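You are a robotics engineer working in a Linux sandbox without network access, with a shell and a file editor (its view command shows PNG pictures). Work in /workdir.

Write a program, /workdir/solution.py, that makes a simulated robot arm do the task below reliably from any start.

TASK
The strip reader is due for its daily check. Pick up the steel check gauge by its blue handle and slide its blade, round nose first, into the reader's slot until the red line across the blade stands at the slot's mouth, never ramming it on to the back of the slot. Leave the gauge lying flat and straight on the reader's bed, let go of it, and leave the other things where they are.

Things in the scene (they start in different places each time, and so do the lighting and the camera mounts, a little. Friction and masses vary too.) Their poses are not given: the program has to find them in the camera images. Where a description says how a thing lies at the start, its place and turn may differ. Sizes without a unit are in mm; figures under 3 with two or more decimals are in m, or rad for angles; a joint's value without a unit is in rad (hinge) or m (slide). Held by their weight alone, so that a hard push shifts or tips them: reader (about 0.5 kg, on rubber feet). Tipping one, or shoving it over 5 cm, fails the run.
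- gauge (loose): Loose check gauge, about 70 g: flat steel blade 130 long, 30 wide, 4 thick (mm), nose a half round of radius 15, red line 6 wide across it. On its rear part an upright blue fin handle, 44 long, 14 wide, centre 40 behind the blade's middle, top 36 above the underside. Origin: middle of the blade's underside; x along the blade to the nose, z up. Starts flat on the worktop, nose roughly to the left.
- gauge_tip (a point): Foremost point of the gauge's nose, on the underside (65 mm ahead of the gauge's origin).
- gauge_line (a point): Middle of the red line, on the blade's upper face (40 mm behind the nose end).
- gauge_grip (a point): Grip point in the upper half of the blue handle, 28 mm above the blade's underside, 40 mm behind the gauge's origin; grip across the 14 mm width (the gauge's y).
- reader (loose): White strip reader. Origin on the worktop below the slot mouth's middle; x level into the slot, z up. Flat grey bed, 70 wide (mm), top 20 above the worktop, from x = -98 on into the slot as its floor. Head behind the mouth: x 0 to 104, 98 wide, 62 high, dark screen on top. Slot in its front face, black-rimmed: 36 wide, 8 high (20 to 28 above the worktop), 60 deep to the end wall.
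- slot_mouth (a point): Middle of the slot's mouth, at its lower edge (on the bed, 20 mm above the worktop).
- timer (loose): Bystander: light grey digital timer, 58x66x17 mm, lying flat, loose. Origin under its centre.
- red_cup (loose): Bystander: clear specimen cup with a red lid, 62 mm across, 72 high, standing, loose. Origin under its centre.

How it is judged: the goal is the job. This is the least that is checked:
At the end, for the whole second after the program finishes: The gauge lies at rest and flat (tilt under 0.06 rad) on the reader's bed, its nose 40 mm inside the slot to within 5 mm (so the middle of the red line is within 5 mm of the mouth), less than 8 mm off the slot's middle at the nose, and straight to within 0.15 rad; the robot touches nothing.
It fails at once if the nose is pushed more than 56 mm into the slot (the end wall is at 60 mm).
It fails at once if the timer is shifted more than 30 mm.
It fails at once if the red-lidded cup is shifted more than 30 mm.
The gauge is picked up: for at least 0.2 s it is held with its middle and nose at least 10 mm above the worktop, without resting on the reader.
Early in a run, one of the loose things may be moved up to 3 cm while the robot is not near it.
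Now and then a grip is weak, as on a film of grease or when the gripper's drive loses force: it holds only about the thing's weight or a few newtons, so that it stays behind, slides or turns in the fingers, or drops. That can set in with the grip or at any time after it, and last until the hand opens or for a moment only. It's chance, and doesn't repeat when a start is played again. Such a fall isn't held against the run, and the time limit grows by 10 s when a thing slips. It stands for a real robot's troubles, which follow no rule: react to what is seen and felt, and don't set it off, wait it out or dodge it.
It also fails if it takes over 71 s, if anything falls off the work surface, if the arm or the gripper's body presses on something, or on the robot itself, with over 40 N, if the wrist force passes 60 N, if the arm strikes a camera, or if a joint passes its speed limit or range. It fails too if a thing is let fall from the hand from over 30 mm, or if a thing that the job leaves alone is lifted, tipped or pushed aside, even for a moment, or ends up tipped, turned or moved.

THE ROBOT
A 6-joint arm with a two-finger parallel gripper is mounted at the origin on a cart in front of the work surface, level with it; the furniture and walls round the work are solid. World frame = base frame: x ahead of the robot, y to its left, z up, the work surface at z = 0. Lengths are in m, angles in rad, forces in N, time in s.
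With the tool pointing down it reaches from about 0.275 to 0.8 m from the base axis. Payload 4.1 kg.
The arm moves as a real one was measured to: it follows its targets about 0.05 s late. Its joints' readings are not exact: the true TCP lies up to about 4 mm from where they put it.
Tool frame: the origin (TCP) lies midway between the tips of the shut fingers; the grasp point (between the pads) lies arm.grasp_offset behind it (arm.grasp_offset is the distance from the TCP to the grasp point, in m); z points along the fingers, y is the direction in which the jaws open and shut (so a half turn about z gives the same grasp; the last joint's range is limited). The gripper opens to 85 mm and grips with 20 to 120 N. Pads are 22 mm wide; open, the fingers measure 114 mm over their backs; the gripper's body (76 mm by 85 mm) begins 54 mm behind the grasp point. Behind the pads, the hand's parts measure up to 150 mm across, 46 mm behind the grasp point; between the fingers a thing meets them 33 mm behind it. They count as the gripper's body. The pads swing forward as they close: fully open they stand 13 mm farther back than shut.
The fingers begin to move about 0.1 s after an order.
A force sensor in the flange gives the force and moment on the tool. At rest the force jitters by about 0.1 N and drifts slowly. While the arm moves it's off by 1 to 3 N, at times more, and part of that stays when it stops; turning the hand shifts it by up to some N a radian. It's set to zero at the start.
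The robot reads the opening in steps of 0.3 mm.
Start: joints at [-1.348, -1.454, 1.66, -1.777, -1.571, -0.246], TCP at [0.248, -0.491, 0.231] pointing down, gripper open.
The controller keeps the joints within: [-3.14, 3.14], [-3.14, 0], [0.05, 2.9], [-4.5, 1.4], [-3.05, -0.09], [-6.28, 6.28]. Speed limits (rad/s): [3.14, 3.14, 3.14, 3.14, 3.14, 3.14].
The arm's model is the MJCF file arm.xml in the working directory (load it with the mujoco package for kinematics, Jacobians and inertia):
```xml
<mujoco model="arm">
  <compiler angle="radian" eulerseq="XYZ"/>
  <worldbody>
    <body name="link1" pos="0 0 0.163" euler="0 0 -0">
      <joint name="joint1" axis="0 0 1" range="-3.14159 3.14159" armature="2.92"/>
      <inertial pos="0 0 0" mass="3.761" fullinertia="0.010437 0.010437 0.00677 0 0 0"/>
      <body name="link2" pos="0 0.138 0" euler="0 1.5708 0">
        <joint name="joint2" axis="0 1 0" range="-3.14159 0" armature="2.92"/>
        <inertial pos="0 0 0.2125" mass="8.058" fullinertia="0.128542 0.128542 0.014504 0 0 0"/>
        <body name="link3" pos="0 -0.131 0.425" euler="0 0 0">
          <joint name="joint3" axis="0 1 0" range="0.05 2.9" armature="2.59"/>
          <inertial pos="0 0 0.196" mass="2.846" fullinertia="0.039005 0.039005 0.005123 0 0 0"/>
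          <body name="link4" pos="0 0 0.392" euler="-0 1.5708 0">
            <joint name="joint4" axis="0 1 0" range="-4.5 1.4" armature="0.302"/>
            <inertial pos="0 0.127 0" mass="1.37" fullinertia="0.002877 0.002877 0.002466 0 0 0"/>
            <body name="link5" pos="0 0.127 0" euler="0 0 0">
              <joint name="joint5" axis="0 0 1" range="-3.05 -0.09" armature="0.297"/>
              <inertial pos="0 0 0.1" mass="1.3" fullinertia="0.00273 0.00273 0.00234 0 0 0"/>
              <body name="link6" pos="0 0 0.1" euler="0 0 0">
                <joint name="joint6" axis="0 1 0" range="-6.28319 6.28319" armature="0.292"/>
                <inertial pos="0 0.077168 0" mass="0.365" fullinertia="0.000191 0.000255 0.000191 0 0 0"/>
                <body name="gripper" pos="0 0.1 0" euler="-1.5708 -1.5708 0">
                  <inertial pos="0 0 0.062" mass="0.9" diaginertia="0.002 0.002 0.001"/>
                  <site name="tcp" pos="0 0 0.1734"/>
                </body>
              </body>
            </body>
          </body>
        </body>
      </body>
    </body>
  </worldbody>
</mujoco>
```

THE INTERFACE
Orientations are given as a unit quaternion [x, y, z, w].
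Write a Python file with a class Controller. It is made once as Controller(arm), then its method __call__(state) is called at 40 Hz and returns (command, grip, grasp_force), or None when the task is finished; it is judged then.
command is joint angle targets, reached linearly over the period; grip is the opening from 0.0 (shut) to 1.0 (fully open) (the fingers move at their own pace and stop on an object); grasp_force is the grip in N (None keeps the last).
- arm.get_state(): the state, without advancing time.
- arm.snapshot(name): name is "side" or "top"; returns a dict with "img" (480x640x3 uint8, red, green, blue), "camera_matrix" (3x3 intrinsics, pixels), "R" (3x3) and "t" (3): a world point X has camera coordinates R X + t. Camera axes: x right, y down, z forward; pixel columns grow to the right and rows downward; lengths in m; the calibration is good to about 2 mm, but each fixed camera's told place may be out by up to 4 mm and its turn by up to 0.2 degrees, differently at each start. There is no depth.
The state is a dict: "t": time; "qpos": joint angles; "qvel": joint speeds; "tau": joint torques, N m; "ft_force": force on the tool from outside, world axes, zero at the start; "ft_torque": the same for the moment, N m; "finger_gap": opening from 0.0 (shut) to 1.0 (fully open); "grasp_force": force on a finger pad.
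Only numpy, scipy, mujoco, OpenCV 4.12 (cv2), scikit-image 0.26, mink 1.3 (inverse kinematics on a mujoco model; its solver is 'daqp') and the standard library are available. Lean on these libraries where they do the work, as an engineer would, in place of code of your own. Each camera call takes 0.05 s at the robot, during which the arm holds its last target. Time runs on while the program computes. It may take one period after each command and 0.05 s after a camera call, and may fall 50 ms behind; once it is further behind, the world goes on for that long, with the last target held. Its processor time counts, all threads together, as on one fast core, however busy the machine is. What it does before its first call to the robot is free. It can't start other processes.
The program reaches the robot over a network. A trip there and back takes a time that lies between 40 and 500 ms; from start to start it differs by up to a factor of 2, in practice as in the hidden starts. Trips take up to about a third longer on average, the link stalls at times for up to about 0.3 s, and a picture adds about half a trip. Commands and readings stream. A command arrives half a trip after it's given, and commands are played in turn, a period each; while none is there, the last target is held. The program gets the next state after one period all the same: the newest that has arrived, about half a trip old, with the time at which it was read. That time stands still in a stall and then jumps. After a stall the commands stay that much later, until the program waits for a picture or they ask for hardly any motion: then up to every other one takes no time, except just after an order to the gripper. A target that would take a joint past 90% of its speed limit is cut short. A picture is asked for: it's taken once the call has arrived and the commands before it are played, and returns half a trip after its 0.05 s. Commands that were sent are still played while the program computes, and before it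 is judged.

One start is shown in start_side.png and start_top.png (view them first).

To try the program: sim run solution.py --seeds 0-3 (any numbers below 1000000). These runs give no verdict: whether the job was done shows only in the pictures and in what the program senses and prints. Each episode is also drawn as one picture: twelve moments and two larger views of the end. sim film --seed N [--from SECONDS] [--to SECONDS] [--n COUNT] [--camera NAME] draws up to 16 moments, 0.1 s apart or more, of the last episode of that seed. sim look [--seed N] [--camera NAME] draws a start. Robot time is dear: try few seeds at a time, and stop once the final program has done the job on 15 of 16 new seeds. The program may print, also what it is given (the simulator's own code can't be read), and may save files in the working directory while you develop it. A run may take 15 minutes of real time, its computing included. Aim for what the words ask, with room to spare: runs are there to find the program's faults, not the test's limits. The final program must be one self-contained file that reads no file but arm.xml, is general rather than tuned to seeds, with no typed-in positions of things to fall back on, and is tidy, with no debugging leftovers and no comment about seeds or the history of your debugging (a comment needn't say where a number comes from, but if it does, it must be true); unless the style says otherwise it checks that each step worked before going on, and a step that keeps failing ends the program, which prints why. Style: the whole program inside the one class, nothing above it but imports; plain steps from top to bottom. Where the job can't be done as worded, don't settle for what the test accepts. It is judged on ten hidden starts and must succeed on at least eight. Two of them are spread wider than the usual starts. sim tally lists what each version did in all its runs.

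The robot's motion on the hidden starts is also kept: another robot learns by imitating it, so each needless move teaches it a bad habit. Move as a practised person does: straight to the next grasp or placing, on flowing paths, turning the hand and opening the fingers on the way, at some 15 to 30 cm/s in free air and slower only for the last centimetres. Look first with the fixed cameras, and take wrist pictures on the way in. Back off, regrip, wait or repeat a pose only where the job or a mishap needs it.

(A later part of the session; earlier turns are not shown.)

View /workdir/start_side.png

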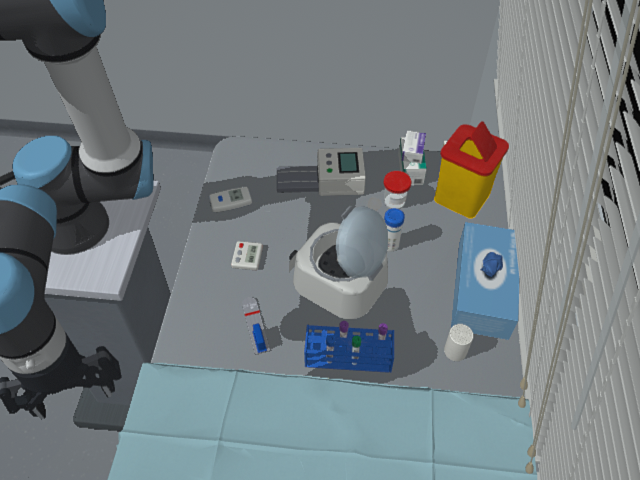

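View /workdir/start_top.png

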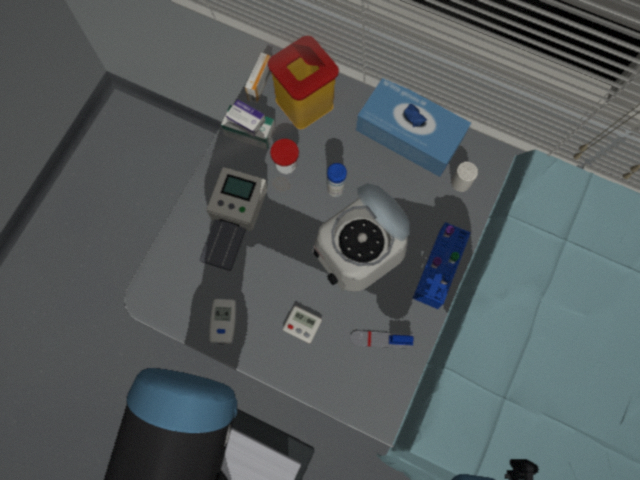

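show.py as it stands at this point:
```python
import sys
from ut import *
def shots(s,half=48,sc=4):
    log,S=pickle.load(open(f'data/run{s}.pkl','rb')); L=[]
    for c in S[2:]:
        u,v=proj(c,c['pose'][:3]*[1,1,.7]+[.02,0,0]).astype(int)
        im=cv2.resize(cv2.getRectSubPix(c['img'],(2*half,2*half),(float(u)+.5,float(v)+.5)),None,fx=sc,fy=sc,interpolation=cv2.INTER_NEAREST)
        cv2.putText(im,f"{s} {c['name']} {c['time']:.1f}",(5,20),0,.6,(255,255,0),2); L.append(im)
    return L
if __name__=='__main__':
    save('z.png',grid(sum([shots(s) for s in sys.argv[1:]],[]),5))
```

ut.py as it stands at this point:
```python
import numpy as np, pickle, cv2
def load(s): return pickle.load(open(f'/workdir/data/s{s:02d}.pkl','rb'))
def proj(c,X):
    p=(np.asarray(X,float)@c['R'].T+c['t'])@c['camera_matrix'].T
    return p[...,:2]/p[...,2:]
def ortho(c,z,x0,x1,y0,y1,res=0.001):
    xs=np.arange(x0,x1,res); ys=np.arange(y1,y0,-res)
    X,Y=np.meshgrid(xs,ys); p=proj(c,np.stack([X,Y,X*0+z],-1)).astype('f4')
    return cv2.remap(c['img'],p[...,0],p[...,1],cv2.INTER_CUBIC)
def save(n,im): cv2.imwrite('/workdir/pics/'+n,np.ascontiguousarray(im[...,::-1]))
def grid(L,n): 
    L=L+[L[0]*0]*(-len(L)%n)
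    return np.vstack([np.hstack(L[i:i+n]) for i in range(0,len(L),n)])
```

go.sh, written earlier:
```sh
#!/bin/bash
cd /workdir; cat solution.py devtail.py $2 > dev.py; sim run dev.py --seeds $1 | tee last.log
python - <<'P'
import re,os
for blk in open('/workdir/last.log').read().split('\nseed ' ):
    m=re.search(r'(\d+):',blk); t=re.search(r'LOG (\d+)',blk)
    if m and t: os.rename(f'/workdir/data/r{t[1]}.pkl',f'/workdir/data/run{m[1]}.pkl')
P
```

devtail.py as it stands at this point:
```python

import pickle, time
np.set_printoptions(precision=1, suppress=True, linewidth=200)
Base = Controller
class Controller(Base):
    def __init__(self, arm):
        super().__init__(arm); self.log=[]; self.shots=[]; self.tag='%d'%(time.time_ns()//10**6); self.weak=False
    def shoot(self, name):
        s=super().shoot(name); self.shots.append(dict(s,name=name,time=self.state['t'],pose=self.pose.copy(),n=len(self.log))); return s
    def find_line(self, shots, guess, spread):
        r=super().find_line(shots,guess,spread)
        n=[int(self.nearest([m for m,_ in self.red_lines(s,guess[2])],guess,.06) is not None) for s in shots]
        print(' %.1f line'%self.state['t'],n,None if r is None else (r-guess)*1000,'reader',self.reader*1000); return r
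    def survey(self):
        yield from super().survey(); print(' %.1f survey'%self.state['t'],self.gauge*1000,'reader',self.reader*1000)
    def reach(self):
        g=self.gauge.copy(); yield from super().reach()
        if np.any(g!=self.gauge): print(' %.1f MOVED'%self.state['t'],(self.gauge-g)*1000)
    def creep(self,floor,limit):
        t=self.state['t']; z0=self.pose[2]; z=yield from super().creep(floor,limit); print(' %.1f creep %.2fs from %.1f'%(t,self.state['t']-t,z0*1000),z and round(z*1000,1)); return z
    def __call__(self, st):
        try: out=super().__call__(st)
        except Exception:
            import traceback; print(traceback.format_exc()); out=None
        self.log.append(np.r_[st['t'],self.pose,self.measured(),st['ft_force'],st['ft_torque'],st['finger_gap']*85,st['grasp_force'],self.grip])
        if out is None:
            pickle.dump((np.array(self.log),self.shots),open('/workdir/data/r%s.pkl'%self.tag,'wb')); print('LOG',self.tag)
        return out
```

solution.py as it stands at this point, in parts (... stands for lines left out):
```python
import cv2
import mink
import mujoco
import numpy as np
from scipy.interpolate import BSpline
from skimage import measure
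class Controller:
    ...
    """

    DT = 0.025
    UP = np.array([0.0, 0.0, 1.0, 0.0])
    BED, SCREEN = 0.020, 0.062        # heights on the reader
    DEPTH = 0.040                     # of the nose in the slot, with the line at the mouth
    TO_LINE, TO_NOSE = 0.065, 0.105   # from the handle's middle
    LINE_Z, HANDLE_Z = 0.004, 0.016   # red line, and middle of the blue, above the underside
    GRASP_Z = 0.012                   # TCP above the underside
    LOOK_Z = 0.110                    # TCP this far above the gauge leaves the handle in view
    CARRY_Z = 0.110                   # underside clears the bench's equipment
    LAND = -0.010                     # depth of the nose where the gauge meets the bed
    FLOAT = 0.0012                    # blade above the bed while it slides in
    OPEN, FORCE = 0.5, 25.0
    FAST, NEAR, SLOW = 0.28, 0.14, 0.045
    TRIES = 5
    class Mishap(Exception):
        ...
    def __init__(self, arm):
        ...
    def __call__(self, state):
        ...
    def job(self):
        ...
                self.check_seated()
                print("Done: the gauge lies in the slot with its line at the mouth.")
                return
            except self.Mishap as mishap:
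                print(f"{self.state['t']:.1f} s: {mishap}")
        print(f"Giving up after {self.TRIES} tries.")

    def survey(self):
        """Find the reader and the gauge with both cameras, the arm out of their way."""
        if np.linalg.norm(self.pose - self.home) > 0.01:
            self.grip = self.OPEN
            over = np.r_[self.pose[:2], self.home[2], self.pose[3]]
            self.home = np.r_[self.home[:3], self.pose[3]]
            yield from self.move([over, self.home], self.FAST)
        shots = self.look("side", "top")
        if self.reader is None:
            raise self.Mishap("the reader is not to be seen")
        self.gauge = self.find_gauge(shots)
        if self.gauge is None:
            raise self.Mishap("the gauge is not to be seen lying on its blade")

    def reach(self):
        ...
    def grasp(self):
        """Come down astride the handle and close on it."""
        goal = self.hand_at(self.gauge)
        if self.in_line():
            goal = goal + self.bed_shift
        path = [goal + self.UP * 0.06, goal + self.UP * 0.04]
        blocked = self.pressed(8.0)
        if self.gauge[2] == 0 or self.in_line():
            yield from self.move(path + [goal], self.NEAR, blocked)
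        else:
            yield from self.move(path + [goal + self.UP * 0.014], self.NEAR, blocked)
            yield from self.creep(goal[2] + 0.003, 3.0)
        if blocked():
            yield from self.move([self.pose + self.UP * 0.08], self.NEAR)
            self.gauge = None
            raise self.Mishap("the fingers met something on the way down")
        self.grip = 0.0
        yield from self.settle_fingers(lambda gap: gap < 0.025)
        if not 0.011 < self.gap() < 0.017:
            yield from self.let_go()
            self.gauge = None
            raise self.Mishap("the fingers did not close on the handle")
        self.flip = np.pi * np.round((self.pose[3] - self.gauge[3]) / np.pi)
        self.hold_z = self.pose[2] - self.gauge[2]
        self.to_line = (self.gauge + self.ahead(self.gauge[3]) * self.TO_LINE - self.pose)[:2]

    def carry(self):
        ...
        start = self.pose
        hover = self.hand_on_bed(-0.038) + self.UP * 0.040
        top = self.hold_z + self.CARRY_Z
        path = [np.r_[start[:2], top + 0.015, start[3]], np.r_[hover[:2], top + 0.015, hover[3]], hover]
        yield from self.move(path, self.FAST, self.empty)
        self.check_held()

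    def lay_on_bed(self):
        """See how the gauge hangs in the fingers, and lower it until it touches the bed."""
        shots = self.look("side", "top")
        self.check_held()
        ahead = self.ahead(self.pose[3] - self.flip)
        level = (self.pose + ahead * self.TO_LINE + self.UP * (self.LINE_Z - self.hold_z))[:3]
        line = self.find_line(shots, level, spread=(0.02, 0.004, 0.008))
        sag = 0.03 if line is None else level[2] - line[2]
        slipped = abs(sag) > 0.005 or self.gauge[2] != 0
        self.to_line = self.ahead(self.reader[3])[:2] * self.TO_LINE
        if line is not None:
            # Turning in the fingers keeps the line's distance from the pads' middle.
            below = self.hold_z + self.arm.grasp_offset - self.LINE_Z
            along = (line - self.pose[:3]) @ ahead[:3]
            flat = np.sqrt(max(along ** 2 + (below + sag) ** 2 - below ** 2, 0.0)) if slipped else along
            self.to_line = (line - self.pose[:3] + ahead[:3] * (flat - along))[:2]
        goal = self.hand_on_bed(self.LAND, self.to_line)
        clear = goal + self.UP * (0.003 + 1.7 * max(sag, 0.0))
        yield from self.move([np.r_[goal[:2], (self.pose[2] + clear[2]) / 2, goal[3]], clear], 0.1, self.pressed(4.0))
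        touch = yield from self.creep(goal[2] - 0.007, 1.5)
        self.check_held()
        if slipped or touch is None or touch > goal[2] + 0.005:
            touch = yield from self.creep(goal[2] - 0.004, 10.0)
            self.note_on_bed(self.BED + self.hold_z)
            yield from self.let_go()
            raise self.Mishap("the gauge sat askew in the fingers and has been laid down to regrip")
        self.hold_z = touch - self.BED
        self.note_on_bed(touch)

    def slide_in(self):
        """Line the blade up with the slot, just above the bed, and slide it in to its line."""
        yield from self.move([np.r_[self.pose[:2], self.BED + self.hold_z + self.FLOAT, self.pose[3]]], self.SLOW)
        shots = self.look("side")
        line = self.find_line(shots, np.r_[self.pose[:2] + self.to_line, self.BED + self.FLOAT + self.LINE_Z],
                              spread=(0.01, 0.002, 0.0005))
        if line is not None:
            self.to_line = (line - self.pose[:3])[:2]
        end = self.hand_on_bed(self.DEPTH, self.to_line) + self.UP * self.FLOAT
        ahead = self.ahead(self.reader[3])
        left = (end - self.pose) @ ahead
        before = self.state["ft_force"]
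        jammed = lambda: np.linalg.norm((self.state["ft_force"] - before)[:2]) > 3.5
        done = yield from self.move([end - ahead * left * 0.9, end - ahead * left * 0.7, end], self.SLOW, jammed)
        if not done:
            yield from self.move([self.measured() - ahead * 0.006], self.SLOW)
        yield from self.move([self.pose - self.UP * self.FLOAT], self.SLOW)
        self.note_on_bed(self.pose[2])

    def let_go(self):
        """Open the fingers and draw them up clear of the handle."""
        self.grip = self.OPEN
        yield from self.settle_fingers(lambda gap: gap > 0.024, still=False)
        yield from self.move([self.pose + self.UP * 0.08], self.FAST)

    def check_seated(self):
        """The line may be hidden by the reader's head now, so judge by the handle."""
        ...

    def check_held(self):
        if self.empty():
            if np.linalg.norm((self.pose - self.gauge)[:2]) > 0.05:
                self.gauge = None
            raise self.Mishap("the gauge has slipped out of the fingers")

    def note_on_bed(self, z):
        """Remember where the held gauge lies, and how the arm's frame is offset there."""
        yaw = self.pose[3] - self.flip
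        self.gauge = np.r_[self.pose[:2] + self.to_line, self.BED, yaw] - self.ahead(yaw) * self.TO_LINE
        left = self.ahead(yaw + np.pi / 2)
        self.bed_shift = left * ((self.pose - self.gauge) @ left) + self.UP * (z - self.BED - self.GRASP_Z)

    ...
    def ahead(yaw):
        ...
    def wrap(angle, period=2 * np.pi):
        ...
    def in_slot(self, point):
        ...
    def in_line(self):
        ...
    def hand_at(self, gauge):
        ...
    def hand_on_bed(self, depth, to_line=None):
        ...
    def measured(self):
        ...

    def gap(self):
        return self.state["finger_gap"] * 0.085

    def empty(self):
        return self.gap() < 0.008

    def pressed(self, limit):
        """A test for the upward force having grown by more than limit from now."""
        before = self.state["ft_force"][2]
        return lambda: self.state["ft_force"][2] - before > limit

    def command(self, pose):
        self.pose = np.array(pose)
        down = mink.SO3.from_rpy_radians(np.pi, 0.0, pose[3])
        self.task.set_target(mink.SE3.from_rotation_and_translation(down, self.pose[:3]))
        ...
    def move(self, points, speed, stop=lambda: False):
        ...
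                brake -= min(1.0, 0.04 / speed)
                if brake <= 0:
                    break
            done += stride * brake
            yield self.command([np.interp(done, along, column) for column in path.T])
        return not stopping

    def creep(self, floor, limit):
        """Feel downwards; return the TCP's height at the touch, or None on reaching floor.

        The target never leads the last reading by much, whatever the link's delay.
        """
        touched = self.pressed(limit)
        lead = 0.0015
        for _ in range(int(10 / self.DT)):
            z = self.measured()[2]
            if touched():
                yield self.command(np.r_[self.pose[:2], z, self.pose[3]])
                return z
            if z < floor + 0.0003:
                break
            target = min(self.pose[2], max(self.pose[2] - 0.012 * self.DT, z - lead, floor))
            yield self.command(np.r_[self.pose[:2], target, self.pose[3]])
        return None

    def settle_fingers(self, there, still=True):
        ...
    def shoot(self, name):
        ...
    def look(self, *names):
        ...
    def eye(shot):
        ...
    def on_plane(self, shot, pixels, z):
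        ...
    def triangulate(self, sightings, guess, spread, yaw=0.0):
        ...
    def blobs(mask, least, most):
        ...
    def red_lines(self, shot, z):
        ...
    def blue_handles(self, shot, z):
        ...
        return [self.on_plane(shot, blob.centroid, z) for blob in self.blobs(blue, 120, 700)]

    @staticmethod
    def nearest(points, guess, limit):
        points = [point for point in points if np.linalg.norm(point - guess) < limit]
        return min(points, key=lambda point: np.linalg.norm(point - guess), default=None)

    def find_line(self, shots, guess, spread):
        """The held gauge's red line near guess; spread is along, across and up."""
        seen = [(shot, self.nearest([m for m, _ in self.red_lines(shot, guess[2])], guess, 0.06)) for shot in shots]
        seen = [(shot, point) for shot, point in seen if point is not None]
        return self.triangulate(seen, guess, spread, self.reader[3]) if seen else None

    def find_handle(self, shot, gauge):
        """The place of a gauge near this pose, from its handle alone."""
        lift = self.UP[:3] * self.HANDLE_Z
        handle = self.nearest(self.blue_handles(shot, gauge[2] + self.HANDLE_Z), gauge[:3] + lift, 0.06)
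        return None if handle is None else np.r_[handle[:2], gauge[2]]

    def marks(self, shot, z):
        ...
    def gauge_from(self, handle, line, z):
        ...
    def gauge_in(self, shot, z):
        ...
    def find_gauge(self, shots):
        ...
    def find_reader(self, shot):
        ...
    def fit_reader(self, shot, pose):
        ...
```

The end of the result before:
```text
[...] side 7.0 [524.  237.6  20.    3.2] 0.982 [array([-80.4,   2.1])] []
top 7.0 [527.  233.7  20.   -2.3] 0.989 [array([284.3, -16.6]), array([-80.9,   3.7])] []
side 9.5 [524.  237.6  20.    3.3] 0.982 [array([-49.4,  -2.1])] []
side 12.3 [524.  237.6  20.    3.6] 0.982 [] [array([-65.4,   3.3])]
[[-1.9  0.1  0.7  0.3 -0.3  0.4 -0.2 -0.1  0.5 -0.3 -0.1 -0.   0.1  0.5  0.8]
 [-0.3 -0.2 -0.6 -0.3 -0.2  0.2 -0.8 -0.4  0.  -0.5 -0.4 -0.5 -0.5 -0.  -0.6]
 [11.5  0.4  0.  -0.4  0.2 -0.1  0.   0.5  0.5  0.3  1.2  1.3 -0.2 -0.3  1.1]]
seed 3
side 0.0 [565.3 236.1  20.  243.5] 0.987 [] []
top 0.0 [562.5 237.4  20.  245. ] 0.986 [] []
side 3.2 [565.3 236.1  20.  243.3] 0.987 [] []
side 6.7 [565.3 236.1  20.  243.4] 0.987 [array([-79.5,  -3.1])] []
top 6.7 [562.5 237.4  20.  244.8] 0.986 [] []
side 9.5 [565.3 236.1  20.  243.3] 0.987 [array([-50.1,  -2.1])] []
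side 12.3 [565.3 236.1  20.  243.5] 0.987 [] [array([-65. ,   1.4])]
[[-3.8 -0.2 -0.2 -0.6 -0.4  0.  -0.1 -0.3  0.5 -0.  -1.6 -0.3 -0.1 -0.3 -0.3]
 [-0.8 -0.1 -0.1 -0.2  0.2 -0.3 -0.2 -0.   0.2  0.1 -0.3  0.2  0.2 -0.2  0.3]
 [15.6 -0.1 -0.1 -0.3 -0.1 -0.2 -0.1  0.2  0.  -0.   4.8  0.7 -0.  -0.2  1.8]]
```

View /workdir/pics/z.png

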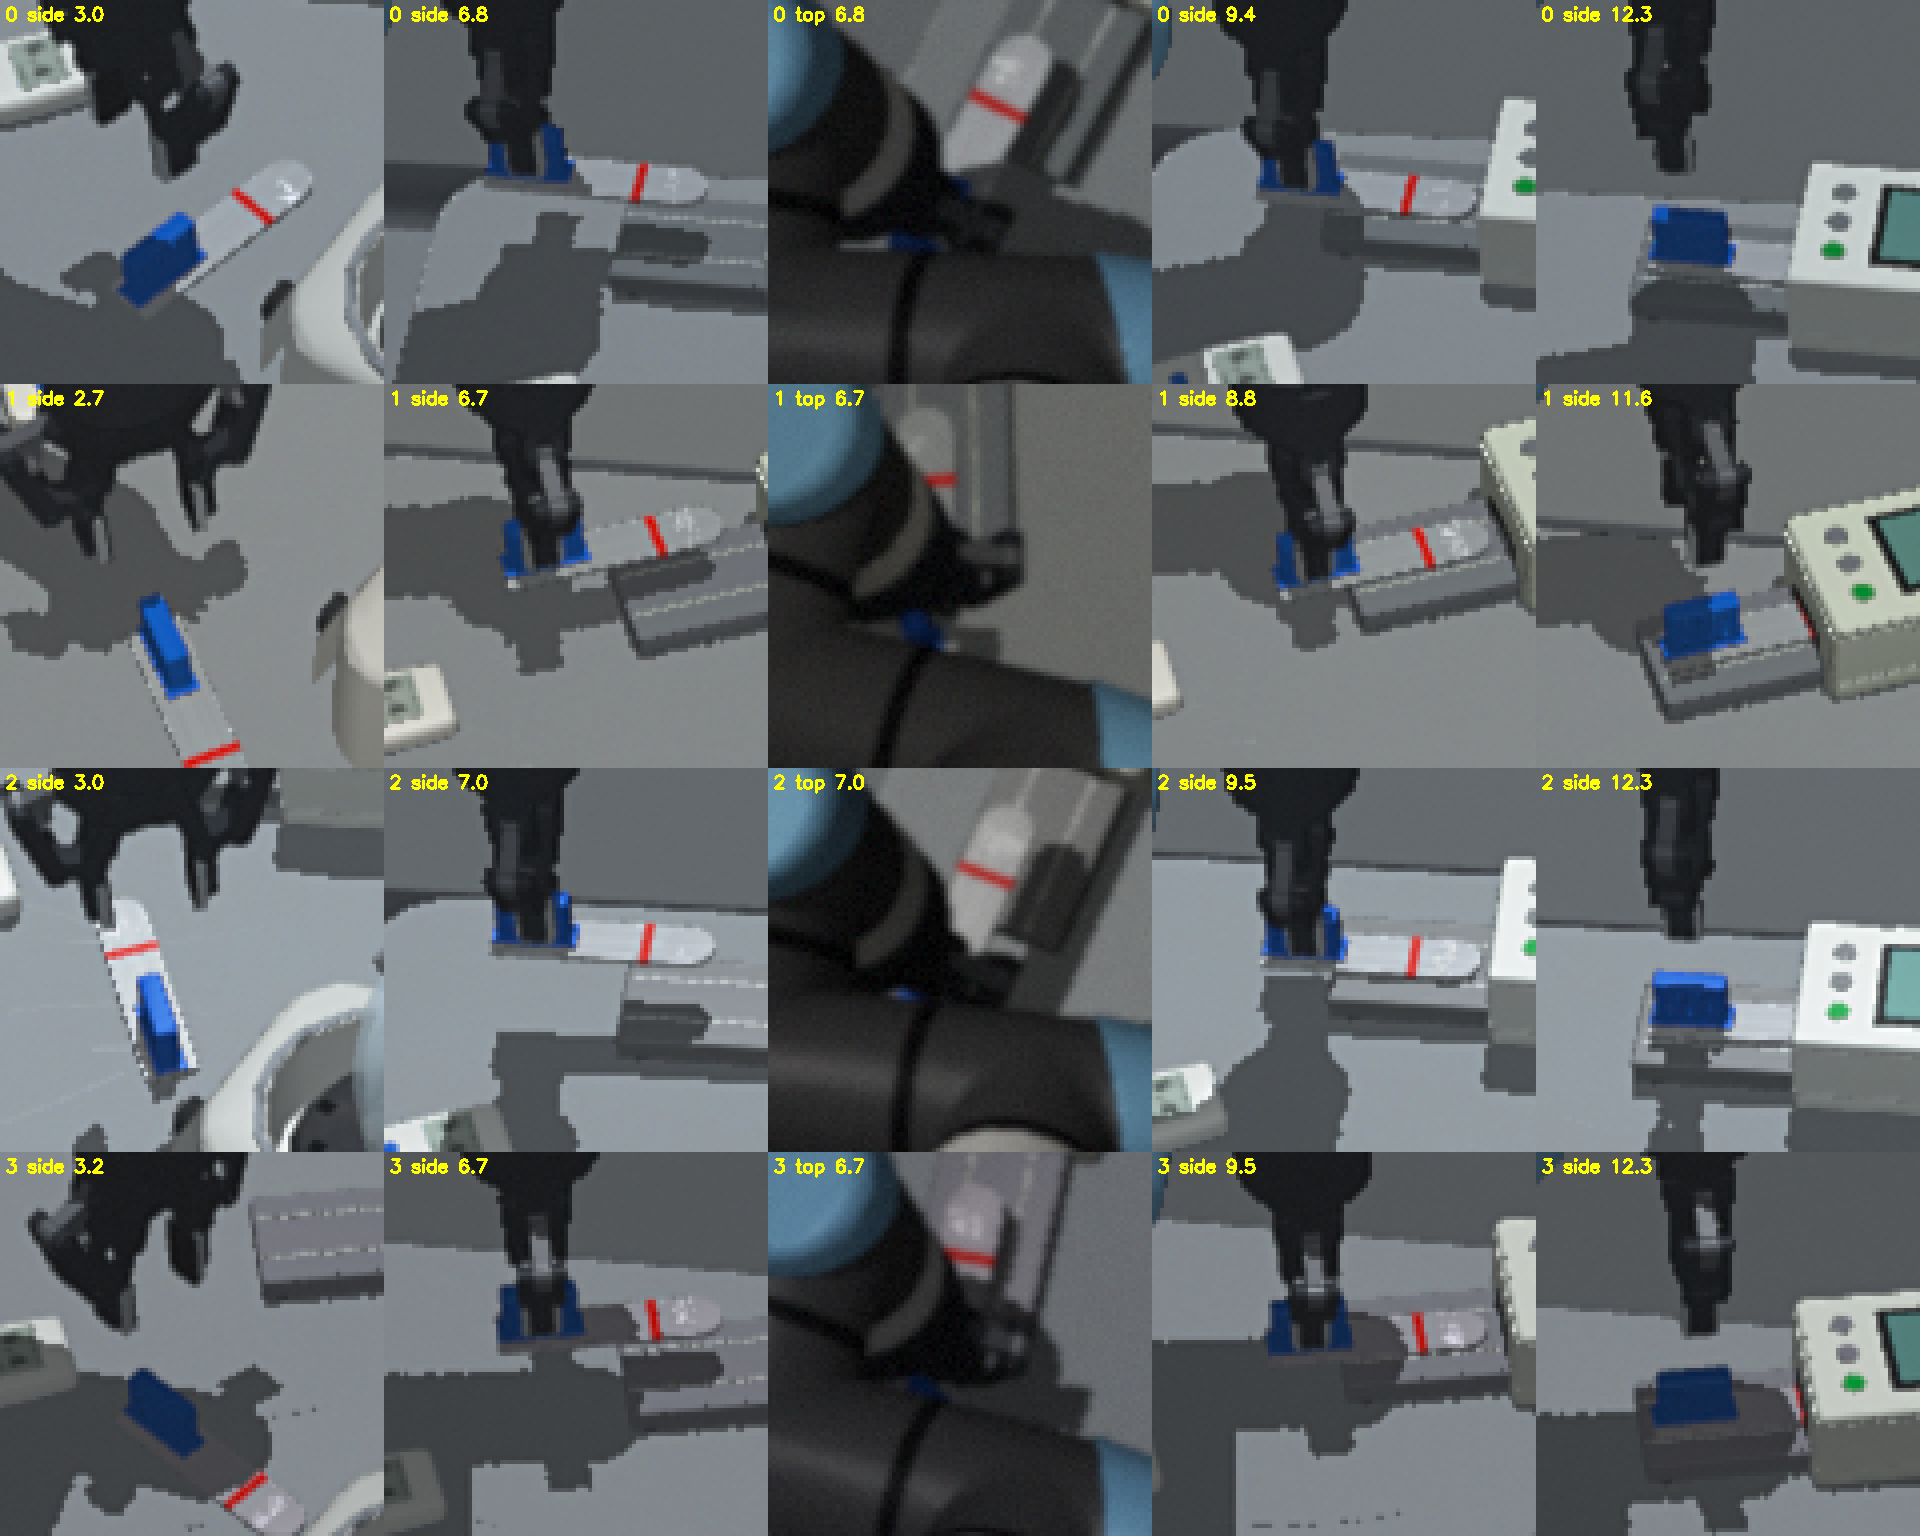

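```bash
cd /workdir; python - <<'E'
s=open('solution.py').read()
s=s.replace("LINE_Z, HANDLE_Z = 0.004, 0.016   # red line, and middle of the blue, above the underside","LINE_Z, HANDLE_Z = 0.002, 0.017   # middles of the red and of the blue above the underside")
a=s.index("    def lay_on_bed"); b=s.index("    def let_go")
s=s[:a]+'''    def lay_on_bed(self):
        """See how the gauge hangs in the fingers, and lower it until it touches the bed."""
        shot, = self.look("side")
        self.check_held()
        ahead = self.ahead(self.pose[3] - self.flip)[:3]
        level = self.pose[:3] + ahead * self.TO_LINE + self.UP[:3] * (self.LINE_Z - self.hold_z)
        line = self.find_line(shot, level, 0.07)
        if line is None:
            sag, self.to_line = 0.03, ahead[:2] * self.TO_LINE
        else:
            hanging = self.triangulate([(shot, line)], level, (1, 1e-4, 1), self.reader[3])
            sag, self.to_line = level[2] - hanging[2], (line - self.pose[:3])[:2]
            if abs(sag) > 0.010:
                # It has turned about the pads' middle, and will turn back when pressed flat.
                arm = hanging - self.pose[:3] - self.UP[:3] * self.arm.grasp_offset
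                below = self.hold_z + self.arm.grasp_offset - self.LINE_Z
                self.to_line = ahead[:2] * np.clip(np.sqrt(abs(arm @ arm - below ** 2)), 0.05, 0.08)
        askew = abs(sag) > 0.010 or self.gauge[2] not in (0.0, self.BED)
        goal = self.hand_on_bed(self.LAND, self.to_line)
        clear = goal + self.UP * (0.004 + askew * np.clip(1.7 * sag, 0.004, 0.035))
        rest = self.state["ft_force"][2]
        yield from self.move([np.r_[goal[:2], (self.pose[2] + clear[2]) / 2, goal[3]], clear], 0.1, self.pressed(4.0))
        limit = 1.5 if self.state["ft_force"][2] - rest < 3.0 else -1.0
        touch = yield from self.creep(goal[2] - 0.006, self.pressed(limit))
        self.check_held()
        if askew or touch is None or touch > goal[2] + 0.004:
            yield from self.creep(goal[2] - 0.004, self.pressed(10.0, rest))
            self.note_on_bed()
            yield from self.let_go()
            raise self.Mishap("the gauge sat askew in the fingers and has been laid down to regrip")
        self.hold_z = touch - self.BED

    def slide_in(self):
        """Line the blade up with the slot, just above the bed, and slide it in to its line."""
        yield from self.move([np.r_[self.pose[:2], self.BED + self.hold_z + self.FLOAT, self.pose[3]]], self.SLOW)
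        shot, = self.look("side")
        line = self.find_line(shot, np.r_[self.pose[:2] + self.to_line, self.BED + self.FLOAT + self.LINE_Z], 0.025)
        if line is not None:
            self.to_line = (line - self.pose[:3])[:2]
        end = self.hand_on_bed(self.DEPTH, self.to_line) + self.UP * self.FLOAT
        ahead = self.ahead(self.reader[3])
        way = ahead * ((end - self.pose) @ ahead)
        path = [end - 0.92 * way, end - 0.75 * way, end - 0.1 * way, end - self.UP * self.FLOAT / 2]
        before = self.state["ft_force"]
        jammed = lambda: np.linalg.norm((self.state["ft_force"] - before)[:2]) > 3.5
        if not (yield from self.move(path, self.SLOW, jammed)):
            print("The blade caught on the slot's rim.")
            yield from self.move([self.measured() - ahead * 0.006 - self.UP * self.FLOAT], self.SLOW)
        self.note_on_bed()

'''+s[b:]
s=s.replace('''    def note_on_bed(self, z):''','''    def note_on_bed(self):''').replace("self.UP * (z - self.BED - self.GRASP_Z)","self.UP * np.clip(self.hold_z - self.GRASP_Z, -0.003, 0.003)")
s=s.replace('''    def pressed(self, limit):
        """A test for the upward force having grown by more than limit from now."""
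        before = self.state["ft_force"][2]
        return lambda: self.state["ft_force"][2] - before > limit''','''    def pressed(self, limit, rest=None):
        """A test for the upward force being over rest, or its present value, by limit."""
        rest = self.state["ft_force"][2] if rest is None else rest
        return lambda: self.state["ft_force"][2] - rest > limit''')
s=s.replace("def creep(self, floor, limit):","def creep(self, floor, touched):").replace("        touched = self.pressed(limit)\n","").replace("self.creep(goal[2] + 0.003, 3.0)","self.creep(goal[2] + 0.003, self.pressed(3.0))")
a=s.index("    def find_line"); b=s.index("    def find_handle")
s=s[:a]+'''    def find_line(self, shot, guess, limit):
        """The red line within limit of guess, taken to be at the height of guess."""
        return self.nearest([middle for middle, _ in self.red_lines(shot, guess[2])], guess, limit)

'''+s[b:]
open('solution.py','w').write(s)
s=open('devtail.py').read()
a=s.index("    def find_line"); b=s.index("    def survey")
s=s[:a]+'''    def find_line(self, shot, guess, lim):
        r=super().find_line(shot,guess,lim)
        print(' %.1f line'%self.state['t'],None if r is None else (r-guess)*1000,'reader',self.reader*1000); return r
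'''+s[b:]
s=s.replace("print('LOG',self.tag)","L=np.array(self.log); m=(L[:,17]==0)&(L[:,15]<14); print('LOG',self.tag,'gripF',np.percentile(L[m,16],[5,50]) if m.any() else '')")
open('devtail.py','w').write(s)
E
sed -i 's/| tee last.log/> last.log; grep -v -e printed: -e drawn last.log | sed "s,(forces.*limit): ,,"/' go.sh; ./go.sh 5-12
```

```text
seed 5: ran (16.34 s, 0.07 s of it while the program computed)
  peaks {'wrist_N': 20.17, 'joint_speed': 0.52}
     0.5 survey [ 458.4 -249.     0.  3141. ] reader [567.4 222.2  20.   93. ]
     7.6 line [-6.6 -4.6 -0. ] reader [567.4 222.2  20.   94.7]
     8.4 creep 0.03s from 36.0 39.7
     8.5 creep 0.97s from 39.7 33.6
    10.4 s: the gauge sat askew in the fingers and has been laid down to regrip
     10.6 MOVED [ 1.8  7.   0.  -5.2]
     12.4 line [-0.4  6.2  0. ] reader [567.5 222.2  20.   94.8]
    Nose 40.3 mm in, handle 1.2 mm off the middle.
    Done: the gauge lies in the slot with its line at the mouth.
    LOG 1799215838477 gripF [27.4 32.5]
seed 6: ran (12.87 s, 0.12 s of it while the program computed)
  peaks {'wrist_N': 3.92, 'joint_speed': 0.45}
     0.4 survey [ 438.8 -161.5    0.  1505.7] reader [540.2 226.5  20.  140.3]
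     7.1 line [-3.1  1.6 -0. ] reader [540.2 226.5  20.  139.8]
     7.8 creep 0.62s from 36.0 33.3
     8.8 line [0.4 1.6 0. ] reader [540.2 226.5  20.  139.8]
    Nose 39.8 mm in, handle 0.0 mm off the middle.
    Done: the gauge lies in the slot with its line at the mouth.
    LOG 1799215838505 gripF [27.  27.3]
seed 7: ran (13.21 s, 0.07 s of it while the program computed)
  peaks {'wrist_N': 7.5, 'joint_speed': 0.4}
     0.4 survey [423.3 -93.8   0.  995.7] reader [548.9 255.5  20.   66.7]
     7.1 line [-4.5  0.7  0. ] reader [571.6 263.5  20.   66.8]
     7.9 creep 0.68s from 36.0 33.2
     9.0 line [ 0.1  1.9 -0. ] reader [571.6 263.5  20.   66.9]
    Nose 40.0 mm in, handle 0.2 mm off the middle.
    Done: the gauge lies in the slot with its line at the mouth.
    LOG 1799215838579 gripF [27.4 27.5]
seed 8: ran (12.67 s, 0.07 s of it while the program computed)
  peaks {'wrist_N': 6.92, 'joint_speed': 0.4}
     0.5 survey [ 384.6 -200.7    0.   905.5] reader [565.6 179.4  20.  344.3]
     2.9 MOVED [17.4  4.7  0.  12.7]
     6.7 line [-1. -2.  0.] reader [565.6 179.4  20.  343.3]
     7.5 creep 0.65s from 36.0 33.1
     8.5 line [ 0.1  0.9 -0. ] reader [565.6 179.4  20.  343.5]
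    Nose 39.0 mm in, handle -0.0 mm off the middle.
    Done: the gauge lies in the slot with its line at the mouth.
    LOG 1799215838451 gripF [26.6 26.6]
seed 9: ran (13.05 s, 0.08 s of it while the program computed)
  peaks {'wrist_N': 5.69, 'joint_speed': 0.48}
     0.5 survey [ 462.2 -195.9    0.  1864.1] reader [534.6 176.7  20.  340.1]
     2.8 MOVED [-11.9  19.2   0.    2.1]
     7.0 line [-3.7  2.8  0. ] reader [534.6 176.7  20.  343.6]
     7.7 creep 0.80s from 36.0 32.9
     9.0 line [ 0.2  1.1 -0. ] reader [534.6 176.7  20.  343.9]
    Nose 39.8 mm in, handle -0.1 mm off the middle.
    Done: the gauge lies in the slot with its line at the mouth.
    LOG 1799215900502 gripF [27.4 27.7]
seed 10: ran (14.53 s, 0.11 s of it while the program computed)
  peaks {'wrist_N': 3.98, 'joint_speed': 0.4}
     0.4 survey [  525.4    94.7     0.  -2622.6] reader [566.4 256.7  20.   22.8]
     8.6 line [-2.7  4.6  0. ] reader [552.4 266.7  20.   26.6]
     9.4 creep 0.63s from 36.0 33.1
     10.5 line [0.1 1.8 0. ] reader [552.4 266.7  20.   26.9]
    Nose 40.1 mm in, handle 0.1 mm off the middle.
    Done: the gauge lies in the slot with its line at the mouth.
    LOG 1799215900490 gripF [29.  29.1]
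seed 11: ran (12.89 s, 0.08 s of it while the program computed)
  peaks {'wrist_N': 3.51, 'joint_speed': 0.46}
     0.4 survey [ 398.5 -247.7    0.  1428.6] reader [439.9 257.5  20.  -32.8]
     2.4 MOVED [  7.  -22.6   0.   17.8]
     7.2 line [-6.9 -0.7 -0. ] reader [439.9 257.5  20.  -31.3]
     8.0 creep 0.58s from 36.0 33.2
     8.9 line [0.3 1.7 0. ] reader [439.9 257.5  20.  -31.6]
    Nose 40.7 mm in, handle 1.4 mm off the middle.
    Done: the gauge lies in the slot with its line at the mouth.
    LOG 1799215900692 gripF [26.9 26.9]
seed 12: ran (13.29 s, 0.09 s of it while the program computed)
  peaks {'wrist_N': 18.13, 'joint_speed': 0.41}
     0.5 survey [431.3  54.6   0.  530.3] reader [518.  197.6  20.   38.5]
     3.8 MOVED [20.8  9.1  0.   0.6]
     7.2 line [-3.   0.4  0. ] reader [518.  197.6  20.   40.7]
     7.9 creep 0.83s from 36.0 32.5
     9.2 line [0.2 2.1 0. ] reader [518.  197.6  20.   40.7]
    Nose 40.2 mm in, handle 0.7 mm off the middle.
    Done: the gauge lies in the slot with its line at the mouth.
    LOG 1799215917013 gripF [26.7 26.8]
8 run
```

```bash
cd /workdir; python show.py 5 12; cat > lg.py <<'E'
import sys
from ut import *
np.set_printoptions(precision=1, suppress=True, linewidth=200,threshold=99999)
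log,S=pickle.load(open(f'data/run{sys.argv[1]}.pkl','rb'))
for i,r in enumerate(log):
    if float(sys.argv[2])<r[0]<float(sys.argv[3]) and i%int(sys.argv[4])==0: print('%.2f'%r[0],r[1:4]*1000,'z %.1f'%(r[7]*1000),r[9:12],r[12:15]*100,r[15:17])
E
python lg.py 5 3.5 10.3 3; echo; python lg.py 12 7.7 9.2 2;  python - <<'E'
from ut import *
from solution import Controller
np.set_printoptions(precision=1, suppress=True, linewidth=200)
C=Controller(None)
for s in (7,10):
    log,S=pickle.load(open(f'data/run{s}.pkl','rb'))
    for c in S[:4]:
        r=C.find_reader(c); print(s,c['name'],c['time'],r if r is None else r*1000)
E
```

View /workdir/pics/z.png

```text
3.57 [ 458.4 -249.    12.5] z 25.5 [-0.8 -1.7 -0.1] [-6.7  6.6  7.3] [42.4  0. ]
3.64 [ 458.4 -249.    12. ] z 17.2 [-1.3 -1.6 -1.2] [-10.1   6.8   8.3] [42.4  0. ]
3.68 [ 458.4 -249.    12. ] z 14.2 [-0.9 -1.5 -0.6] [-9.6  6.1  7.8] [42.4  0. ]
3.78 [ 458.4 -249.    12. ] z 11.8 [-1.4 -2.1 -0.5] [-10.4   8.1   8.6] [42.4  0. ]
3.87 [ 458.4 -249.    12. ] z 11.9 [-1.4 -2.1 -0. ] [-11.7   8.5  11.2] [42.4  0. ]
3.94 [ 458.4 -249.    12. ] z 12.0 [-1.2 -1.9  0.1] [-12.4   9.3   9.2] [40.  0.]
4.02 [ 458.4 -249.    12. ] z 12.0 [-1.2 -2.   0.1] [-11.7   8.8  10. ] [29.3  0. ]
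4.09 [ 458.4 -249.    12. ] z 12.0 [-1.  -1.7 -0. ] [-1.2  3.3  9.9] [18.1  0. ]
4.16 [ 458.4 -249.    12. ] z 12.1 [-1.1 -2.2  0.9] [-16.4   3.2   9.1] [13.4 27.7]
4.24 [ 458.4 -249.    12.1] z 12.1 [-1.1 -2.1  1.3] [-20.    0.7   9.5] [13.4 27.7]
4.32 [ 458.4 -249.    14.3] z 12.1 [-1.2 -2.3  1. ] [-19.    1.9   9.6] [13.4 27.7]
4.38 [ 458.4 -248.7   20.9] z 12.1 [-1.2 -2.2  1.4] [-20.4   1.4   9.2] [13.4 27.7]
4.47 [ 458.3 -247.3   32.8] z 12.3 [-1.4 -1.6 -1.1] [-10.4   5.3   7.8] [13.4 27.4]
4.53 [ 458.  -243.2   48.8] z 14.2 [-1.6 -2.  -1.7] [-13.6   3.5   7.8] [13.4 27.4]
4.62 [ 457.4 -235.5   65.4] z 21.7 [-0.6 -1.4 -2.3] [-14.3   0.6   6.8] [13.4 27.4]
4.68 [ 456.7 -225.3   79.5] z 32.4 [-0.9 -2.2 -2.5] [-20.9   1.4   7.2] [13.4 27.4]
4.76 [ 455.8 -213.7   90.9] z 48.4 [-1.  -1.6 -1.2] [-24.2   0.8   7.2] [13.4 27.4]
4.84 [ 454.9 -201.3  100.1] z 66.9 [-1.9 -1.4 -0.4] [-19.1   2.2   7.1] [13.4 27.4]
4.92 [ 454.  -188.4  107.6] z 81.0 [-1.4 -1.3 -1.1] [-14.7   4.3   7.8] [13.4 27.4]
4.99 [ 453.  -175.2  113.7] z 92.1 [-1.9 -1.4 -0.9] [-12.2   3.7   7. ] [13.4 27.4]
5.07 [ 452.1 -161.8  118.7] z 101.1 [-1.  -0.7 -0.5] [-11.7   3.    5.3] [13.4 27.4]
5.14 [ 451.1 -148.2  122.9] z 108.3 [ 0.1 -0.9  0.1] [-8.8  2.5  3.9] [13.4 27.4]
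5.22 [ 450.1 -134.6  126.3] z 114.3 [-0.3 -1.5 -0.1] [-9.   2.6  3.2] [13.4 27.4]
5.29 [ 449.1 -120.9  129.1] z 119.3 [-1.  -0.7 -1.2] [-6.1  2.8  3.3] [13.4 27.4]
5.36 [ 448.1 -107.1  131.4] z 122.9 [-0.3  0.1 -1.1] [-7.4 -0.5  1.3] [13.4 27.4]
5.43 [447.1 -93.3 133.2] z 126.3 [-0.3 -1.1 -1.1] [-8.1 -0.8 -0.4] [13.4 26.6]
5.52 [446.1 -79.5 134.6] z 129.4 [-0.8  0.2 -0.8] [3.4 4.6 0.9] [13.4 32.5]
5.58 [445.1 -65.7 135.6] z 131.4 [ 1.  -0.2 -1.3] [-6.2 -1.3 -0.7] [13.4 32.5]
5.67 [444.1 -51.9 136.4] z 133.3 [ 0.  -0.9 -1.1] [-5.4 -2.6 -0.7] [13.4 32.5]
5.74 [443.1 -38.1 136.8] z 134.7 [ 0.3  0.6 -0.9] [-4.6 -1.6 -2. ] [13.4 32.5]
5.82 [442.  -24.2 137. ] z 135.7 [ 0.3 -0.7  1. ] [-1.6 -4.  -3.2] [13.4 32.5]
5.89 [441.  -10.4 137. ] z 136.4 [ 0.4 -0.6 -0.4] [-4.4 -4.9 -2.8] [13.4 32.5]
5.97 [440.    3.4 136.8] z 136.8 [-0.1 -0.8 -0.3] [-3.2 -7.9 -4. ] [13.4 32.5]
6.03 [439.   17.3 136.5] z 137.0 [ 1.3 -0.8 -1.2] [-4.  -8.4 -5.2] [13.4 32.5]
6.12 [438.   31.1 136.1] z 136.9 [ 1.4  0.2 -1.7] [-6.3 -8.2 -4.5] [13.4 32.5]
6.19 [437.   44.9 135.5] z 136.8 [ 1.3 -1.2 -0.9] [-1.9 -9.5 -3.6] [13.4 32.5]
6.27 [436.   58.7 134.6] z 136.4 [ 1.2  0.5 -1.5] [-3.5 -7.6 -3.9] [13.4 32.5]
6.34 [435.   72.5 133.6] z 136.0 [ 1.9 -0.7 -0.9] [ -2.8 -12.5  -3.2] [13.4 32.5]
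6.41 [434.   86.4 132.3] z 135.4 [ 2.1 -1.  -0.8] [ -4.9 -11.7  -4.1] [13.4 32.5]
6.49 [433.  100.1 130.7] z 134.5 [ 2.3 -1.1 -1.2] [ -4.3 -13.7  -3.7] [13.4 32.5]
6.57 [432.  113.9 128.7] z 133.4 [ 2.5 -1.2 -1. ] [ -5.7 -12.9  -3.5] [13.4 32.5]
6.64 [431.  127.6 126.3] z 132.1 [ 2.9 -0.4 -0.2] [ -7.3 -14.8  -3.9] [13.4 32.5]
6.72 [430.  141.3 123.4] z 130.5 [ 1.6 -1.4  0.3] [ -6.7 -12.8  -1.5] [13.4 32.5]
6.78 [429.  155.  119.7] z 128.7 [ 1.7 -1.5 -1.2] [ -7.6 -12.9  -3.2] [13.4 32.5]
6.87 [428.  168.4 115.1] z 126.0 [ 2.6 -0.4 -1.7] [ -8.9 -12.4  -2.7] [13.4 32.5]
6.93 [427.1 181.7 109. ] z 123.4 [ 2.6 -1.2 -1.4] [ -8.3 -15.2  -0.5] [13.4 32.5]
7.01 [426.2 193.9 100.8] z 119.7 [ 2.9 -1.5 -0.5] [ -9.9 -13.1  -1.8] [13.4 32.5]
7.09 [425.5 203.1  90.7] z 114.5 [ 2.  -2.1 -0.1] [-12.1 -16.9   0.1] [13.4 32.5]
7.17 [425.2 207.6  80.7] z 108.2 [ 1.6 -1.1  0.5] [ -8.6 -15.9   1. ] [13.4 32.5]
7.23 [425.1 208.6  74.3] z 100.8 [ 2.6 -1.6 -0.1] [ -2.4 -15.5   1.9] [13.4 32.5]
7.31 [425.1 208.7  72.1] z 90.7 [ 2.2 -1.2 -0.5] [  2.6 -14.7   1.6] [13.4 32.5]
7.39 [425.1 208.7  72. ] z 71.8 [ 3.3 -2.3 -1.9] [ -2.4 -16.    3. ] [13.4 32.5]
7.71 [426.1 208.9  71.5] z 71.9 [ 2.6 -2.2 -0.8] [-11.4 -16.2   4.1] [13.4 32.5]
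7.78 [429.7 209.6  69.5] z 71.9 [ 2.8 -2.3 -0.8] [-13.3 -14.7   2.5] [13.4 32.5]
7.87 [435.3 210.8  66.2] z 71.5 [ 2.2 -2.3 -0.5] [-13.4  -7.    1.9] [13.4 32.5]
7.94 [441.2 212.   62.3] z 70.1 [ 2.3 -2.2 -0.4] [-14.3  -4.7   2.4] [13.4 32.5]
8.00 [446.8 213.2  57.9] z 67.9 [ 2.8 -2.  -0.9] [-12.7 -11.5   3.1] [13.4 32.5]
8.09 [451.9 214.3  53. ] z 63.2 [ 3.  -2.1 -0.2] [-10.5 -16.7   3. ] [13.4 32.5]
8.17 [456.2 215.2  47.3] z 58.9 [ 2.4 -2.4 -0.3] [-14.3 -15.2   0.8] [13.4 32.5]
8.23 [458.9 215.7  41.2] z 54.7 [ 3.1 -1.9 -0.8] [-11.7 -17.2   2.5] [13.4 32.5]
8.32 [459.5 215.9  37.1] z 48.6 [ 3.4 -2.1 -0.2] [-13.6 -21.5   3.2] [13.4 32.5]
8.39 [459.6 215.9  36. ] z 42.5 [ 3.6 -2.  -1.3] [ -9.7 -26.9   4.6] [13.4 32.5]
8.47 [459.6 215.9  39.4] z 38.0 [ 1.7 -1.8  4.9] [ -9.4 -36.2   3.8] [13.4 33.4]
8.54 [459.6 215.9  38.5] z 36.3 [ 1.3 -1.8  4.9] [-13.1 -30.8   3.1] [13.4 33.4]
8.61 [459.6 215.9  37.6] z 38.4 [ 2.6 -1.8  1.5] [-12.2 -12.    2.9] [13.4 32.6]
8.69 [459.6 215.9  37.3] z 38.8 [ 3.  -2.4 -0.9] [-13.5 -15.4   2.5] [13.4 32.6]
8.77 [459.6 215.9  36.4] z 37.8 [ 3.  -1.9 -0.9] [-13.1 -15.6   2.2] [13.4 32.6]
8.83 [459.6 215.9  35.8] z 37.3 [ 2.6 -2.3 -0.1] [-14.4 -15.1   3.4] [13.4 32.6]
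8.92 [459.6 215.9  35.2] z 36.7 [ 1.9 -2.3  2.3] [-13.  -23.4   1.7] [13.4 33. ]
8.99 [459.6 215.9  34.6] z 36.1 [ 1.1 -2.6  5.1] [-13.1 -32.    1.9] [13.4 33.3]
9.07 [459.6 215.9  34.3] z 35.8 [ 1.1 -2.3  5.2] [-11.5 -33.3   3.1] [13.4 33.4]
9.14 [459.6 215.9  33.7] z 35.2 [ 1.2 -2.2  5.6] [ -9.4 -32.9   3.8] [13.4 33.4]
9.22 [459.6 215.9  33.3] z 34.8 [ 1.4 -2.1  5.3] [-11.1 -34.3   4.2] [13.4 33.4]
9.28 [459.6 215.9  32.8] z 34.3 [ 1.4 -2.1  5.4] [-11.1 -34.8   3. ] [13.4 33.5]
9.37 [459.6 215.9  32.3] z 33.8 [ 1.5 -2.   6.3] [-14.1 -34.1   4.2] [13.4 33.5]
9.43 [459.6 215.9  33.6] z 33.5 [-0.7 -2.4 13.5] [-28.5  20.4   2.2] [13.4 34.6]
9.52 [459.6 215.9  33.6] z 33.4 [-2.7 -3.  21.4] [-41.7  73.2  -0.3] [13.4 35.6]
9.59 [459.6 215.9  33.6] z 34.0 [ 3.1 -2.3  2.9] [-11.6 -58.3   3. ] [13.4 33. ]
9.67 [459.6 215.9  33.6] z 34.0 [ 2.7 -2.2  0.4] [-10.9 -15.    3.7] [15.6  0. ]
9.74 [459.6 215.9  33.6] z 33.7 [ 2.9 -2.1  0.2] [-12.7 -19.5   3.3] [26.6  0. ]
9.82 [459.6 215.9  35.1] z 33.6 [ 2.8 -2.   0.2] [-11.7 -17.9   3.5] [37.8  0. ]
9.88 [459.6 215.9  40.9] z 33.6 [ 2.8 -1.7  0.3] [-11.9 -19.6   4. ] [42.4  0. ]
9.97 [459.6 215.9  52.3] z 34.5 [ 2.9 -2.2 -1.1] [-12.4 -19.8   4.5] [42.4  0. ]
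10.03 [459.6 215.9  67.9] z 38.2 [ 2.5 -2.2 -1.1] [-10.7 -18.7   3. ] [42.4  0. ]
10.11 [459.6 215.9  84.7] z 47.6 [ 3.4 -1.8 -1.2] [ -9.6 -19.1   4.2] [42.4  0. ]
10.19 [459.6 215.9  99.3] z 63.9 [ 3.1 -1.8 -0.7] [-11.7 -20.2   4. ] [42.4  0. ]
10.27 [459.6 215.9 108.8] z 80.9 [ 2.6 -2.4 -0.7] [-10.9 -18.4   4.3] [42.4  0. ]

7.74 [405.8 192.5  39.6] z 58.6 [ 0.6  1.  -0.3] [-6.   3.6  0.1] [13.4 26.8]
7.78 [406.  192.5  37.2] z 55.7 [ 1.1  1.4 -0.1] [-7.1  2.   0.7] [13.4 26.8]
7.83 [406.1 192.5  36.2] z 51.9 [ 0.8  0.9 -0.4] [-4.7  1.5  0.6] [13.4 26.8]
7.89 [406.1 192.5  36. ] z 47.0 [ 1.4  1.1 -0.7] [-5.  -0.8  0.9] [13.4 26.8]
7.94 [406.1 192.5  36. ] z 42.8 [ 1.3  1.4 -0.6] [-7.  -4.4  1.2] [13.4 26.8]
7.98 [406.1 192.5  36. ] z 39.6 [ 0.9  1.2 -1.1] [-7.8 -1.2 -0.3] [13.4 26.8]
8.04 [406.1 192.5  35.7] z 36.8 [ 0.6  1.6 -1.4] [-8.   3.8  0.8] [13.4 26.8]
8.09 [406.1 192.5  35.1] z 35.9 [ 0.5  1.3 -1.1] [-6.1  4.   1.3] [13.4 26.8]
8.13 [406.1 192.5  34.5] z 35.7 [ 0.7  1.5 -1. ] [-6.   4.6  0. ] [13.4 26.8]
8.19 [406.1 192.5  34.3] z 35.8 [ 0.6  1.5 -0.7] [-4.6  4.8  1.4] [13.4 26.8]
8.24 [406.1 192.5  34.3] z 35.8 [ 0.9  1.5 -0.6] [-6.5  4.3  1.5] [13.4 26.8]
8.29 [406.1 192.5  33.9] z 35.4 [ 0.7  1.2 -0.5] [-5.5  3.8  0.9] [13.4 26.8]
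8.34 [406.1 192.5  33.3] z 34.8 [ 0.6  1.2 -0.8] [-5.9  3.7 -0.1] [13.4 26.8]
8.38 [406.1 192.5  32.8] z 34.3 [ 1.   0.9 -1.1] [-4.9  4.2  1.4] [13.4 26.8]
8.44 [406.1 192.5  32.7] z 34.2 [ 0.6  1.3 -0.7] [-6.1  5.2  2. ] [13.4 26.8]
8.49 [406.1 192.5  32.6] z 34.1 [ 0.8  1.4 -0.5] [-6.2  5.9  1.7] [13.4 26.8]
8.54 [406.1 192.5  32.2] z 33.7 [ 1.1  1.4 -0.7] [-7.1  4.4  1.1] [13.4 26.8]
8.58 [406.1 192.5  31.8] z 33.3 [ 0.5  1.3 -0.8] [-7.6  4.3 -0. ] [13.4 26.8]
8.64 [406.1 192.5  31.2] z 32.7 [0.7 1.4 0.2] [-8.3  1.3  0. ] [13.4 26.9]
8.69 [406.1 192.5  31.1] z 32.6 [0.3 1.5 1. ] [-7.7 -0.   0.6] [13.4 27. ]
8.74 [406.1 192.5  32.5] z 32.4 [-0.6  1.6  5.6] [-15.2  20.5   0.1] [13.4 27.7]
8.79 [406.1 192.5  33.1] z 32.3 [-1.8  1.2 11.4] [-19.1  47.5  -0.2] [13.4 28.4]
8.84 [406.1 192.5  33.7] z 32.1 [-3.5  1.1 18.1] [-23.7  76.   -0.7] [13.4 29.3]
8.89 [406.1 192.5  33.7] z 33.7 [-3.6  0.8 20. ] [-26.1  75.8  -3.3] [13.4 29.6]
7 side 0.0 [546.9 255.5  20.   66.8]
7 top 0.0 [550.8 255.5  20.   66.5]
7 side 2.7 [569.7 263.5  20.   66.9]
7 side 6.8167 [569.7 263.5  20.   66.8]
10 side 0.0 [564.7 259.8  20.   23.5]
10 top 0.0 [568.  253.5  20.   22.1]
10 side 3.5417 [550.7 269.8  20.   26.7]
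10 side 8.2917 [550.7 269.8  20.   26.6]
```

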